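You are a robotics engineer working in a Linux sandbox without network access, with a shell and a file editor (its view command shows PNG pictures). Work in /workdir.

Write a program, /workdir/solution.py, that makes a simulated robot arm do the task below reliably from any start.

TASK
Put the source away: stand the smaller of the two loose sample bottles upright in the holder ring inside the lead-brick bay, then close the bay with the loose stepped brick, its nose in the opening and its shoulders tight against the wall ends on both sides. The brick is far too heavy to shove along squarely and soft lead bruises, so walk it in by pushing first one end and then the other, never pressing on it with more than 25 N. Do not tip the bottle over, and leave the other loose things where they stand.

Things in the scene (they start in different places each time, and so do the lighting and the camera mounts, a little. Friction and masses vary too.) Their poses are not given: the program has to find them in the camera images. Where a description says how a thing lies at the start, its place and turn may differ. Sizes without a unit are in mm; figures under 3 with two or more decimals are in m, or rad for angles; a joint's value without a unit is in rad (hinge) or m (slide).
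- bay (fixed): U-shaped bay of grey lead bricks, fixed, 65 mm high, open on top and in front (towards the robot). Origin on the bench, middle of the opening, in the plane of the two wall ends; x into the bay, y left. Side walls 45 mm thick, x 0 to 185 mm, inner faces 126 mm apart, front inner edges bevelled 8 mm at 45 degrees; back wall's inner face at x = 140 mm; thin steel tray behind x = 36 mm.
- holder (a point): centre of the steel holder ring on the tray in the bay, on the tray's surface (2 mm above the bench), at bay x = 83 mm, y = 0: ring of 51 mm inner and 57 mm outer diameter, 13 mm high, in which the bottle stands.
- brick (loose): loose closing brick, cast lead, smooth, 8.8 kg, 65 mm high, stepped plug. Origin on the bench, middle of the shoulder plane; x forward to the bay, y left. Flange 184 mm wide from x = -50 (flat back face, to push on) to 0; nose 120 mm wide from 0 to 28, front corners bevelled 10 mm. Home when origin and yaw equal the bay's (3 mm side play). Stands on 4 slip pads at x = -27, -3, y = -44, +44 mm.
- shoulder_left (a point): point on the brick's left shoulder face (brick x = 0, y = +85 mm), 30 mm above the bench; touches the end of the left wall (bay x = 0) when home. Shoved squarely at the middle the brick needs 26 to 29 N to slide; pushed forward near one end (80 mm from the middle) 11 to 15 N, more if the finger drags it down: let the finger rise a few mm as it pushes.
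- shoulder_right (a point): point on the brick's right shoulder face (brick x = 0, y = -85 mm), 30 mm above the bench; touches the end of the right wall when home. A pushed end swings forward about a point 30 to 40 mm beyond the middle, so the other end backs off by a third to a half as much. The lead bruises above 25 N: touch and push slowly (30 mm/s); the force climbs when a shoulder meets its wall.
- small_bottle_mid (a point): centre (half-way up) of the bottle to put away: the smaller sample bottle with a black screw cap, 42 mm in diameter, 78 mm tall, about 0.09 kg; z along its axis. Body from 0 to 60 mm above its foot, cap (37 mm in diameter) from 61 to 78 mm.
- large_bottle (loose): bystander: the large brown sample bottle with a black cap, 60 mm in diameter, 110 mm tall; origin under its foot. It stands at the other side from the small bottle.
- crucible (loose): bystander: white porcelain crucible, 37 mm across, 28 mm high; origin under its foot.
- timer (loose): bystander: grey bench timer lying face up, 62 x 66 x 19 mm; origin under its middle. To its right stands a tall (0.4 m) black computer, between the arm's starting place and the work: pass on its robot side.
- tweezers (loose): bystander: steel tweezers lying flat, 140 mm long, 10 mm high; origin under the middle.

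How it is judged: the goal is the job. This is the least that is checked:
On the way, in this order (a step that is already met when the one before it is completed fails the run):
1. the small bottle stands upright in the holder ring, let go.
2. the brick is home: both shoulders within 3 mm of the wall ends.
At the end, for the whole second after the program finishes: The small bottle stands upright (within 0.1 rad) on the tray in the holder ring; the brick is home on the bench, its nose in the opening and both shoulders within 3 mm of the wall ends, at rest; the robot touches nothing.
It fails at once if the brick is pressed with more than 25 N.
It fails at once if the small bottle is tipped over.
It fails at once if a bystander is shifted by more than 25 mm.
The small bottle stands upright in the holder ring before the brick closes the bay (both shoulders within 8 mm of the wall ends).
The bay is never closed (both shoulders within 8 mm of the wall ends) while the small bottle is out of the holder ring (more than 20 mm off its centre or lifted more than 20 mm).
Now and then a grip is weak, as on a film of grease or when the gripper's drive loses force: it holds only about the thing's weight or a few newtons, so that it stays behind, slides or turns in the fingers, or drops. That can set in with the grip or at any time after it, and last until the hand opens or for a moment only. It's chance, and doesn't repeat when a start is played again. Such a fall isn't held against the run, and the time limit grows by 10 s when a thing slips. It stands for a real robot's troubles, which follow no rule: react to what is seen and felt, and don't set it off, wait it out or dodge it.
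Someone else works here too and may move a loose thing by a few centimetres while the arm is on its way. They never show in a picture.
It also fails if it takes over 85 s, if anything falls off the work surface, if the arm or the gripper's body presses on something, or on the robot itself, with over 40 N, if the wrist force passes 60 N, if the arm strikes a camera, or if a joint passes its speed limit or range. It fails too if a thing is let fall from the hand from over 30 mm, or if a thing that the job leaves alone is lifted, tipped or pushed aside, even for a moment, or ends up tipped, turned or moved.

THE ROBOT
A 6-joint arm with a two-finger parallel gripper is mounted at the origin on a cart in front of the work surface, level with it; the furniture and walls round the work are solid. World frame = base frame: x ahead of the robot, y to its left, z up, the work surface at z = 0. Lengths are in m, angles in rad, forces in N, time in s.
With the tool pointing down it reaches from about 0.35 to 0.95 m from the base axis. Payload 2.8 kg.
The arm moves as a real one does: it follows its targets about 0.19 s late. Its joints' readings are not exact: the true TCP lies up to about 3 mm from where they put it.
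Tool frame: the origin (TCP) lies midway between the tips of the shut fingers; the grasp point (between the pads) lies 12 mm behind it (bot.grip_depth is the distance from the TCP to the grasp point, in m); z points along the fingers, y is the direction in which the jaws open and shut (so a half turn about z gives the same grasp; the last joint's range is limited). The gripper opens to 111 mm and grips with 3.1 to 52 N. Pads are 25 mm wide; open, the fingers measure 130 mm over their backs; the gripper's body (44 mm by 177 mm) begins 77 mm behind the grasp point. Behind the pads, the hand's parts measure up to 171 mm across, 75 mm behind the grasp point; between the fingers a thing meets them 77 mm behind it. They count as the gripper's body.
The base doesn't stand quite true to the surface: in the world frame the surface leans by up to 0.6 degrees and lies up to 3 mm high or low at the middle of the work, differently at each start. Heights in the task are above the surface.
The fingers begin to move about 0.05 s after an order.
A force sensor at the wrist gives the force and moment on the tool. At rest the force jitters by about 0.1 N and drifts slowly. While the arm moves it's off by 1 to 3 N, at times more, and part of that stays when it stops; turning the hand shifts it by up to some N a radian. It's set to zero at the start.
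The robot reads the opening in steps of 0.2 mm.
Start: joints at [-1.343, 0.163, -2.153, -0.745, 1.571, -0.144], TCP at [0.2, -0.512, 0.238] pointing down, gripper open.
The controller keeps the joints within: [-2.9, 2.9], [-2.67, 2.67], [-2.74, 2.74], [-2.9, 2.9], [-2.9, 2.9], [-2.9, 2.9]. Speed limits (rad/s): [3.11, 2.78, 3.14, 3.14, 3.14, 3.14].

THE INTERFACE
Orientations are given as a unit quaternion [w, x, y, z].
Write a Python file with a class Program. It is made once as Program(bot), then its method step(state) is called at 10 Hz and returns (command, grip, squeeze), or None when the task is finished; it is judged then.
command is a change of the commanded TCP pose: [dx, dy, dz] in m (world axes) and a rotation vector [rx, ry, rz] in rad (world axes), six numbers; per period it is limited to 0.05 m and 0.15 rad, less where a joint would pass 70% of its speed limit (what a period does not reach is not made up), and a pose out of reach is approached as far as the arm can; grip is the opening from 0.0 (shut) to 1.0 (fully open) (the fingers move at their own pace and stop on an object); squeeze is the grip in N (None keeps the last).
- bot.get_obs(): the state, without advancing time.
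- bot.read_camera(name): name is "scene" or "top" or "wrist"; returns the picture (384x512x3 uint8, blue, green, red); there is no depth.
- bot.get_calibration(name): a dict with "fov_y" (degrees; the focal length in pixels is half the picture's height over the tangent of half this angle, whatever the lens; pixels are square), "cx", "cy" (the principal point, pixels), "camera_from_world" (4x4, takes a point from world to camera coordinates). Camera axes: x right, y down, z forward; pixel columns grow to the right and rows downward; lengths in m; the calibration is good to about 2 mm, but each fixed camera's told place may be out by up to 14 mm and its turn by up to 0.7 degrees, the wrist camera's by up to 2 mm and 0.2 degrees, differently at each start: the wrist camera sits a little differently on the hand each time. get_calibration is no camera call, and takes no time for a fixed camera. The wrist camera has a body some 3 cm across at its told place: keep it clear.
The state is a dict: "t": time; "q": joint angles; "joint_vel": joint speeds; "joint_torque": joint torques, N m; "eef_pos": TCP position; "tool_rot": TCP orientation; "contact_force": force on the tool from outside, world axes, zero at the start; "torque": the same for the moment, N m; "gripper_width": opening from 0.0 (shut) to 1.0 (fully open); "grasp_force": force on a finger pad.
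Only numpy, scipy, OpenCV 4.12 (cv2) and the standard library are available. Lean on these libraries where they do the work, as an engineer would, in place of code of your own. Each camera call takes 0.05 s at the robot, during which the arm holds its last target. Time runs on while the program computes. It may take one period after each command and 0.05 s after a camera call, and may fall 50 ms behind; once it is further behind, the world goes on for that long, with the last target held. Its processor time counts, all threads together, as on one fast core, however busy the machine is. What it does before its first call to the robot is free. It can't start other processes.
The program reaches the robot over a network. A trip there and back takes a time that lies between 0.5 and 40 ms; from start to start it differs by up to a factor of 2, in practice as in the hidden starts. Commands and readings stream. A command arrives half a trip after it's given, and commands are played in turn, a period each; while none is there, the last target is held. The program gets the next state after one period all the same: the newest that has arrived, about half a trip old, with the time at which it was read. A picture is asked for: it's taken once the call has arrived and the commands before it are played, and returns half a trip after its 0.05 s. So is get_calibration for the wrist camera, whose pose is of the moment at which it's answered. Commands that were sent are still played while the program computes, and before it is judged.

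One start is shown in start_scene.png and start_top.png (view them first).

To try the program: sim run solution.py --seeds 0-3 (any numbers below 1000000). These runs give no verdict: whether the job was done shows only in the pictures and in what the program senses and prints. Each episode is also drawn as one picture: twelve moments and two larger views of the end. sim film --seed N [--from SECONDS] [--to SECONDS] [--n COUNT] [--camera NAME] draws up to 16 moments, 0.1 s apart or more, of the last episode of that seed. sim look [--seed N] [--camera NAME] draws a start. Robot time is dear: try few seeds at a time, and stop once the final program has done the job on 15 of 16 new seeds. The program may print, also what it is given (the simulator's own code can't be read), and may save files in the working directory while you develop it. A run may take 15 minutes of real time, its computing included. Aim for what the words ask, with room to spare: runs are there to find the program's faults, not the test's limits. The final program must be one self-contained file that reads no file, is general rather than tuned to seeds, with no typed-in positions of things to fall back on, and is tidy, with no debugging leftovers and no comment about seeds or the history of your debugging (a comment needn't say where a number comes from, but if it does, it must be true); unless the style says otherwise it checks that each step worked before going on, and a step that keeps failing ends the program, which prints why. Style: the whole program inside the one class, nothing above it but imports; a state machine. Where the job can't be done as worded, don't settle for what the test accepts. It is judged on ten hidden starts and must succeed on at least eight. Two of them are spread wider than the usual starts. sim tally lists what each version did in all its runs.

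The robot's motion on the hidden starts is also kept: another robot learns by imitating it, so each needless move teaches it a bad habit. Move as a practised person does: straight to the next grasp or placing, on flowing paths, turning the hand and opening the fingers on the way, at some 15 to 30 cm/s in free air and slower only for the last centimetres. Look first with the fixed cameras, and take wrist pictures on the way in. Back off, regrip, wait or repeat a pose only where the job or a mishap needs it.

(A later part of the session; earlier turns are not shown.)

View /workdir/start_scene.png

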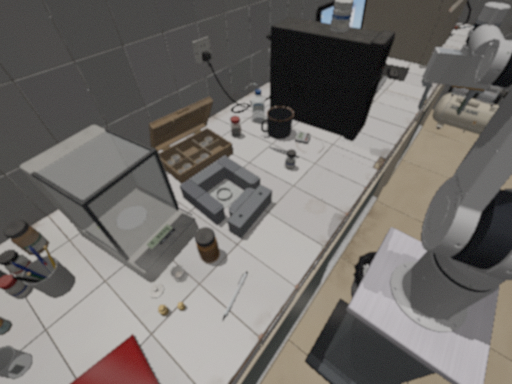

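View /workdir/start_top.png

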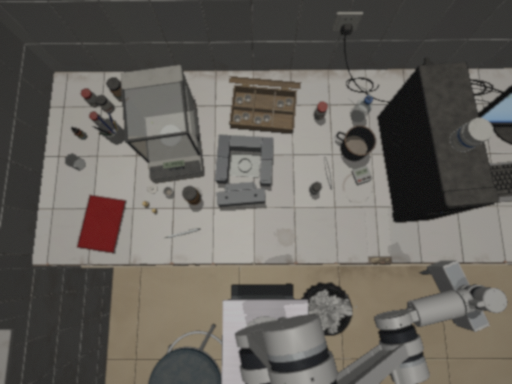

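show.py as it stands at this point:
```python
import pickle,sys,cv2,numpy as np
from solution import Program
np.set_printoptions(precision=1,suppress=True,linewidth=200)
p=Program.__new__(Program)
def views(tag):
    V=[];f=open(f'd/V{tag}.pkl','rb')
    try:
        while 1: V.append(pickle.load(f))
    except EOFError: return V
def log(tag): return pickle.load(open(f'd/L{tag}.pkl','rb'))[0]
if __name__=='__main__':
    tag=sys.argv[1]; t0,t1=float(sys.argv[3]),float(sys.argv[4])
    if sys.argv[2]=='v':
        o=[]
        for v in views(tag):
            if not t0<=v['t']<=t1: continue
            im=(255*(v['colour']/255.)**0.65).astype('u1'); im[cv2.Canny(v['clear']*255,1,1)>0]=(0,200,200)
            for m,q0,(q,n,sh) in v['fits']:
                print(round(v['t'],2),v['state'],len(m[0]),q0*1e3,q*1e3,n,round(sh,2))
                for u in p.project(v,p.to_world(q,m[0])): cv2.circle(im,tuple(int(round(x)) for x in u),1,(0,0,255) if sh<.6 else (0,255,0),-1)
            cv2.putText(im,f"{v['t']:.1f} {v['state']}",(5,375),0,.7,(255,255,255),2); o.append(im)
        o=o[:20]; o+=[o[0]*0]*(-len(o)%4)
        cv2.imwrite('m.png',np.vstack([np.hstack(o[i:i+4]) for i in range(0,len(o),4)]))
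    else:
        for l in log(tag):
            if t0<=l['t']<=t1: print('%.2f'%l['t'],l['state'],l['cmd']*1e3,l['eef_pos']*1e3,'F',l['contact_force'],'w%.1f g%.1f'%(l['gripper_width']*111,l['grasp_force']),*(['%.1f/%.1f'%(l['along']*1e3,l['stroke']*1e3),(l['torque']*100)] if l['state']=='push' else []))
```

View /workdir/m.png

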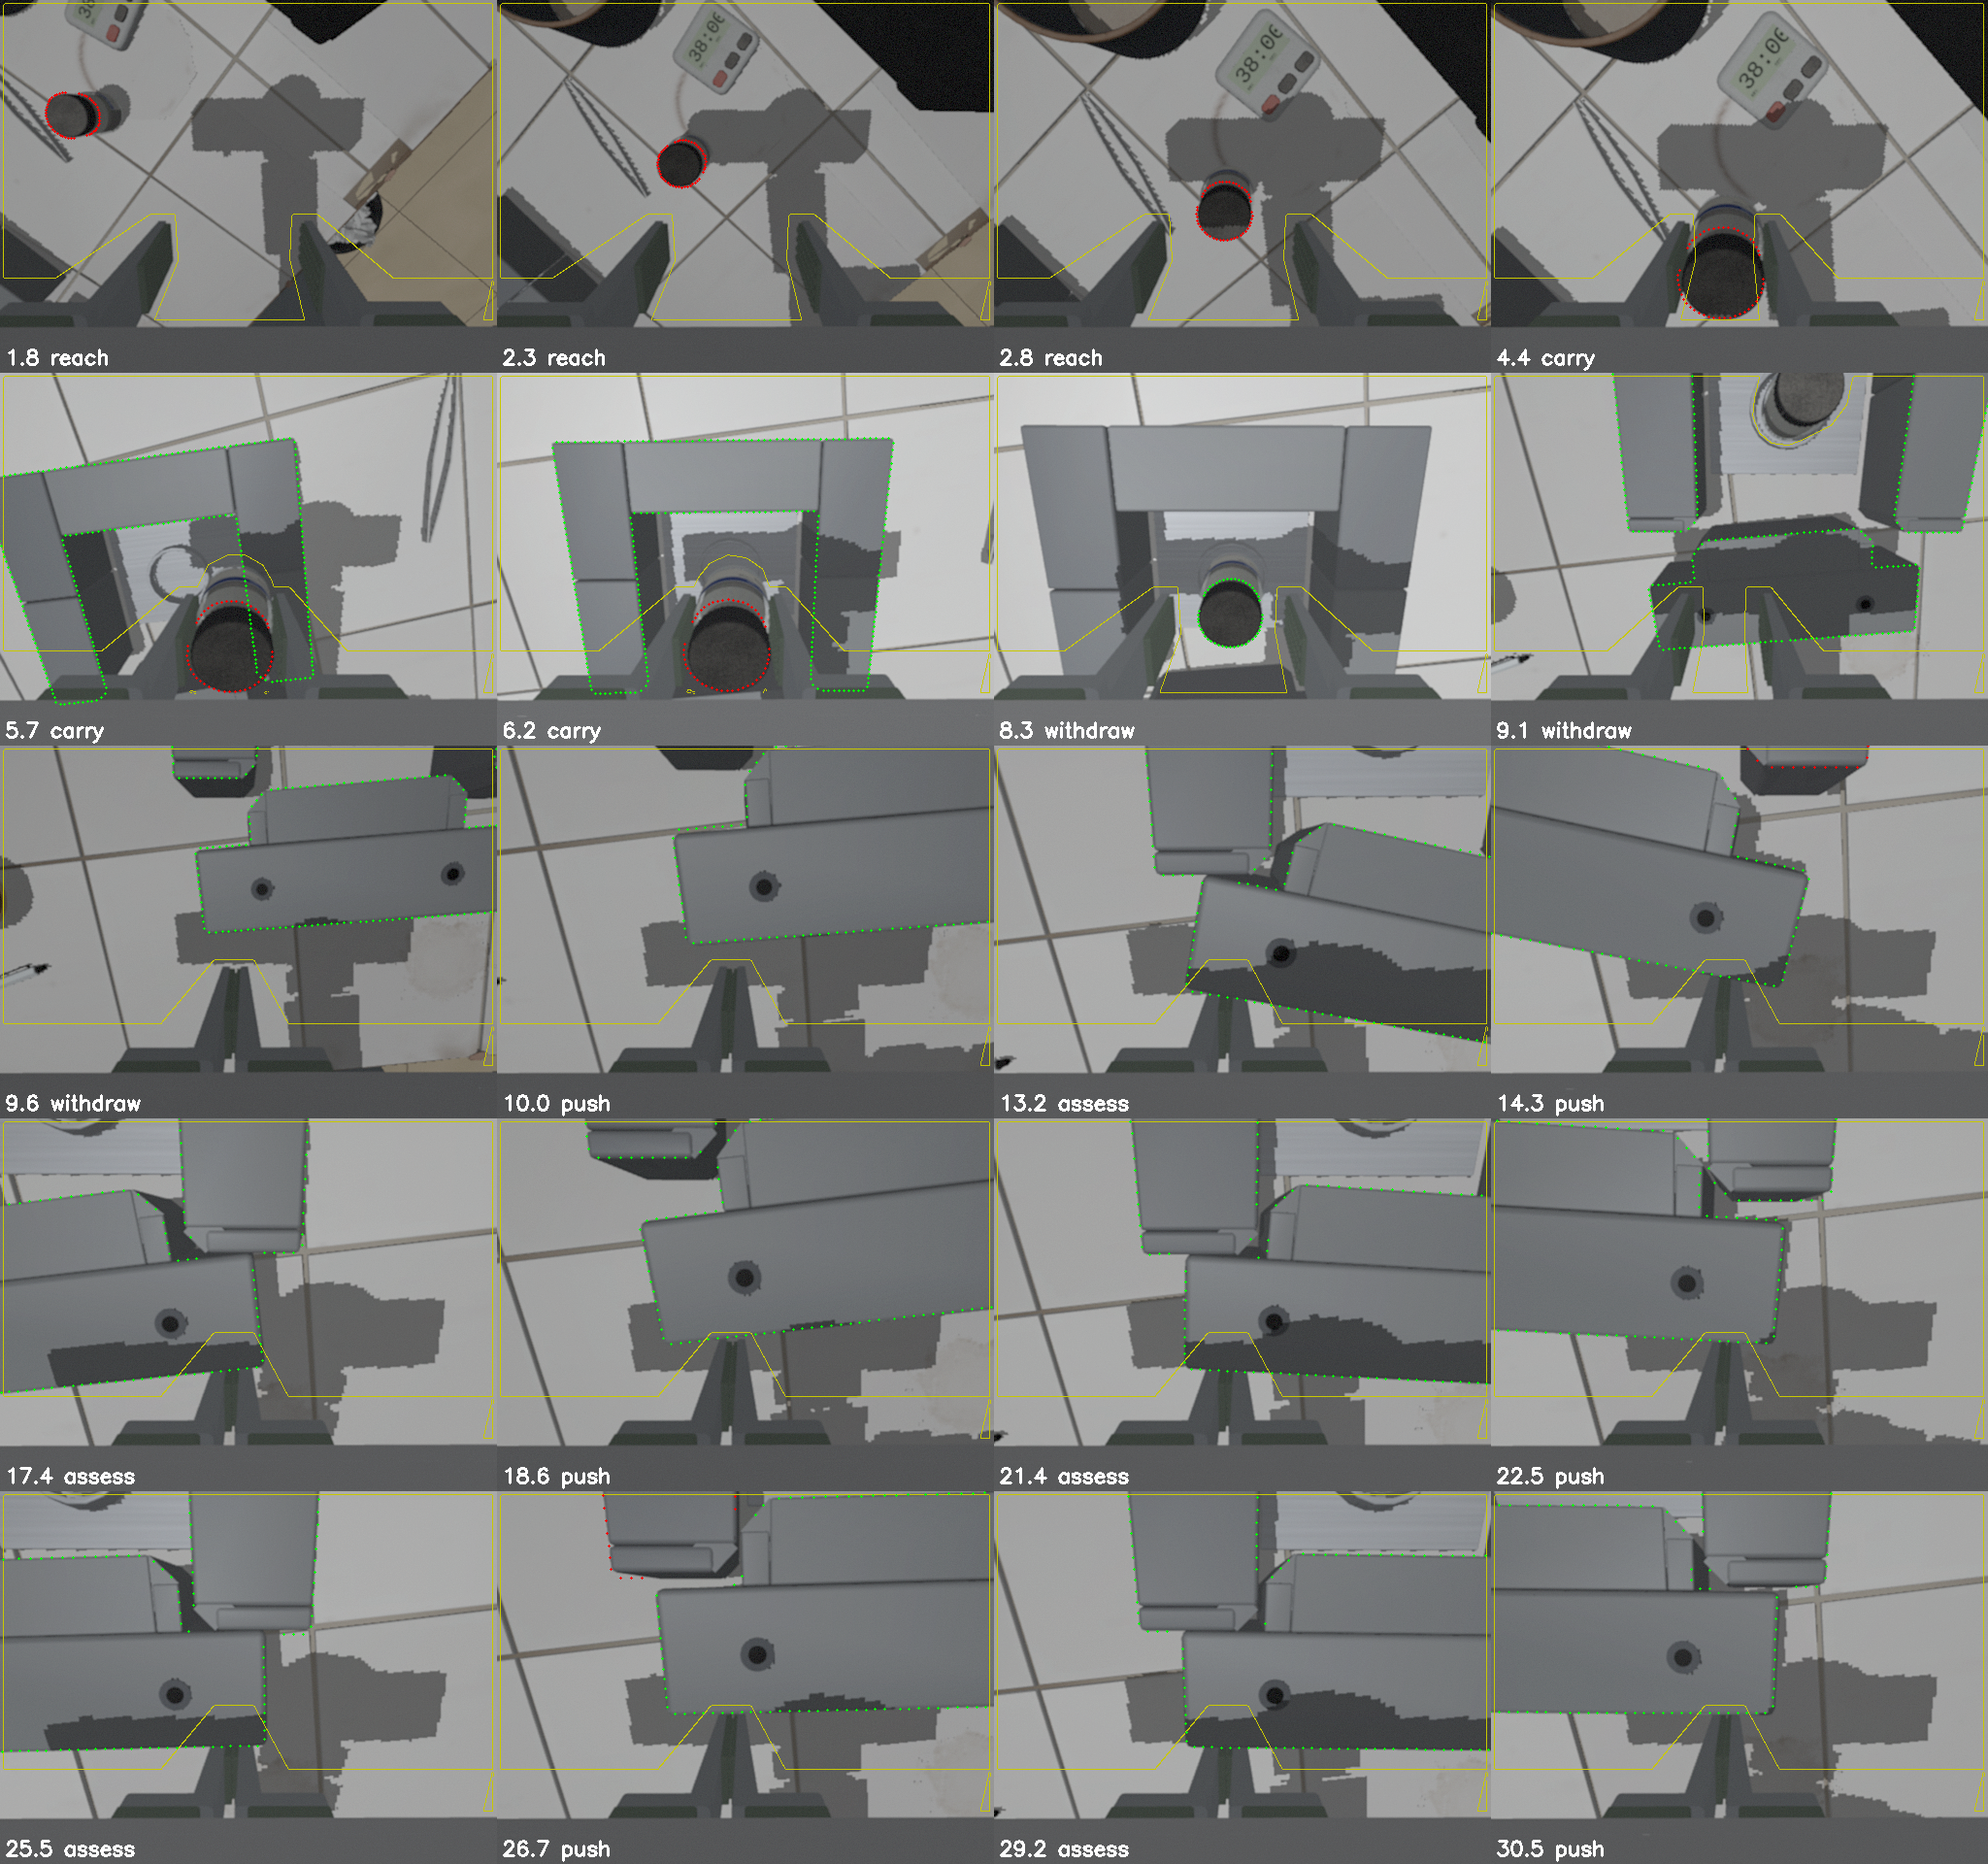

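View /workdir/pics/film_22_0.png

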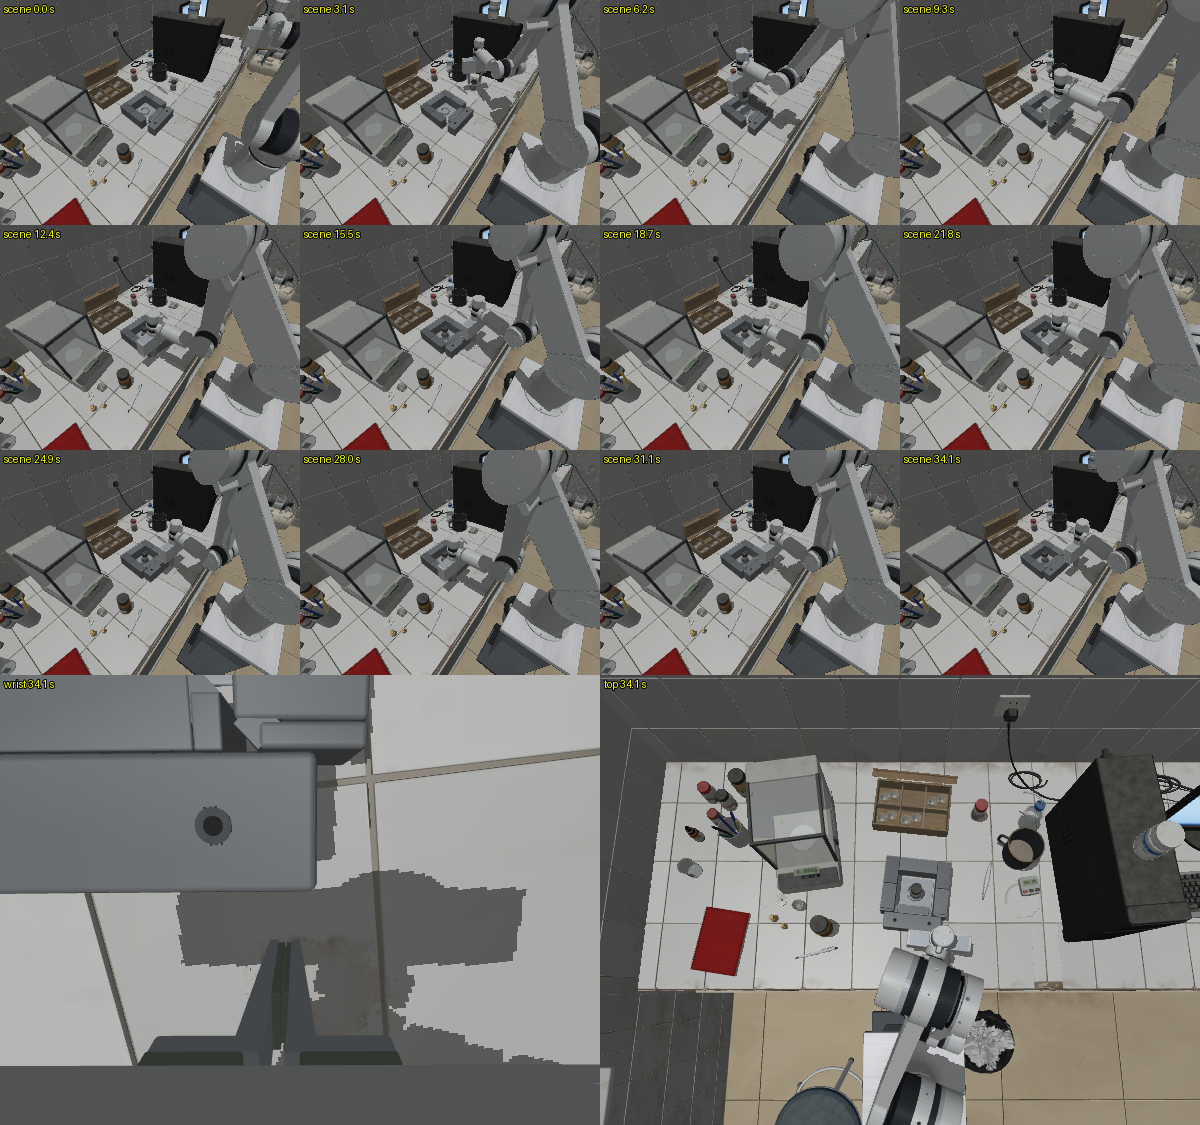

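```bash
cd /workdir; cat > t2.py <<'E'
from show import *
from scipy import optimize
V=views('48667')
o=[]
for v in V[1:8]:
    u=p.project(v,p.to_world(v['fits'][0][2][0],[0,0,.07])).astype(int)
    c=cv2.getRectSubPix(v['colour'],(140,140),tuple(map(float,u)))
    c=cv2.resize((255*(c/255.)**0.5).astype('u1'),None,fx=3,fy=3,interpolation=cv2.INTER_CUBIC)
    for z,col in((.078,(0,0,255)),(.061,(0,255,0))):
        for w in p.project(v,p.to_world(v['fits'][0][2][0],p.circle(24)*.0185+[0,0,z])): cv2.circle(c,tuple(((w-u+70)*3).astype(int)),1,col,-1)
    o.append(c)
o.append(o[0]*0)
cv2.imwrite('m.png',np.vstack([np.hstack(o[:4]),np.hstack(o[4:])]))
# straightness of a tile line near the top of the picture
L,P=pickle.load(open('d/p1.pkl','rb'))
g=cv2.cvtColor(P[0][1],cv2.COLOR_BGR2GRAY).astype(float)
for x in (85,130,180,260,320,370,430):
    c=g[38:58,x:x+10].mean(1); w=np.maximum(np.median(c)-c-3,0); print(x,38+(w*np.arange(20)).sum()/w.sum())
E
python3 t2.py
```

View /workdir/m.png

```text
85 47.36905516804058
130 47.73243243243243
180 47.95401009534493
260 48.24233604967016
320 48.377458396369136
370 48.37111801242236
430 48.53301683211049
```

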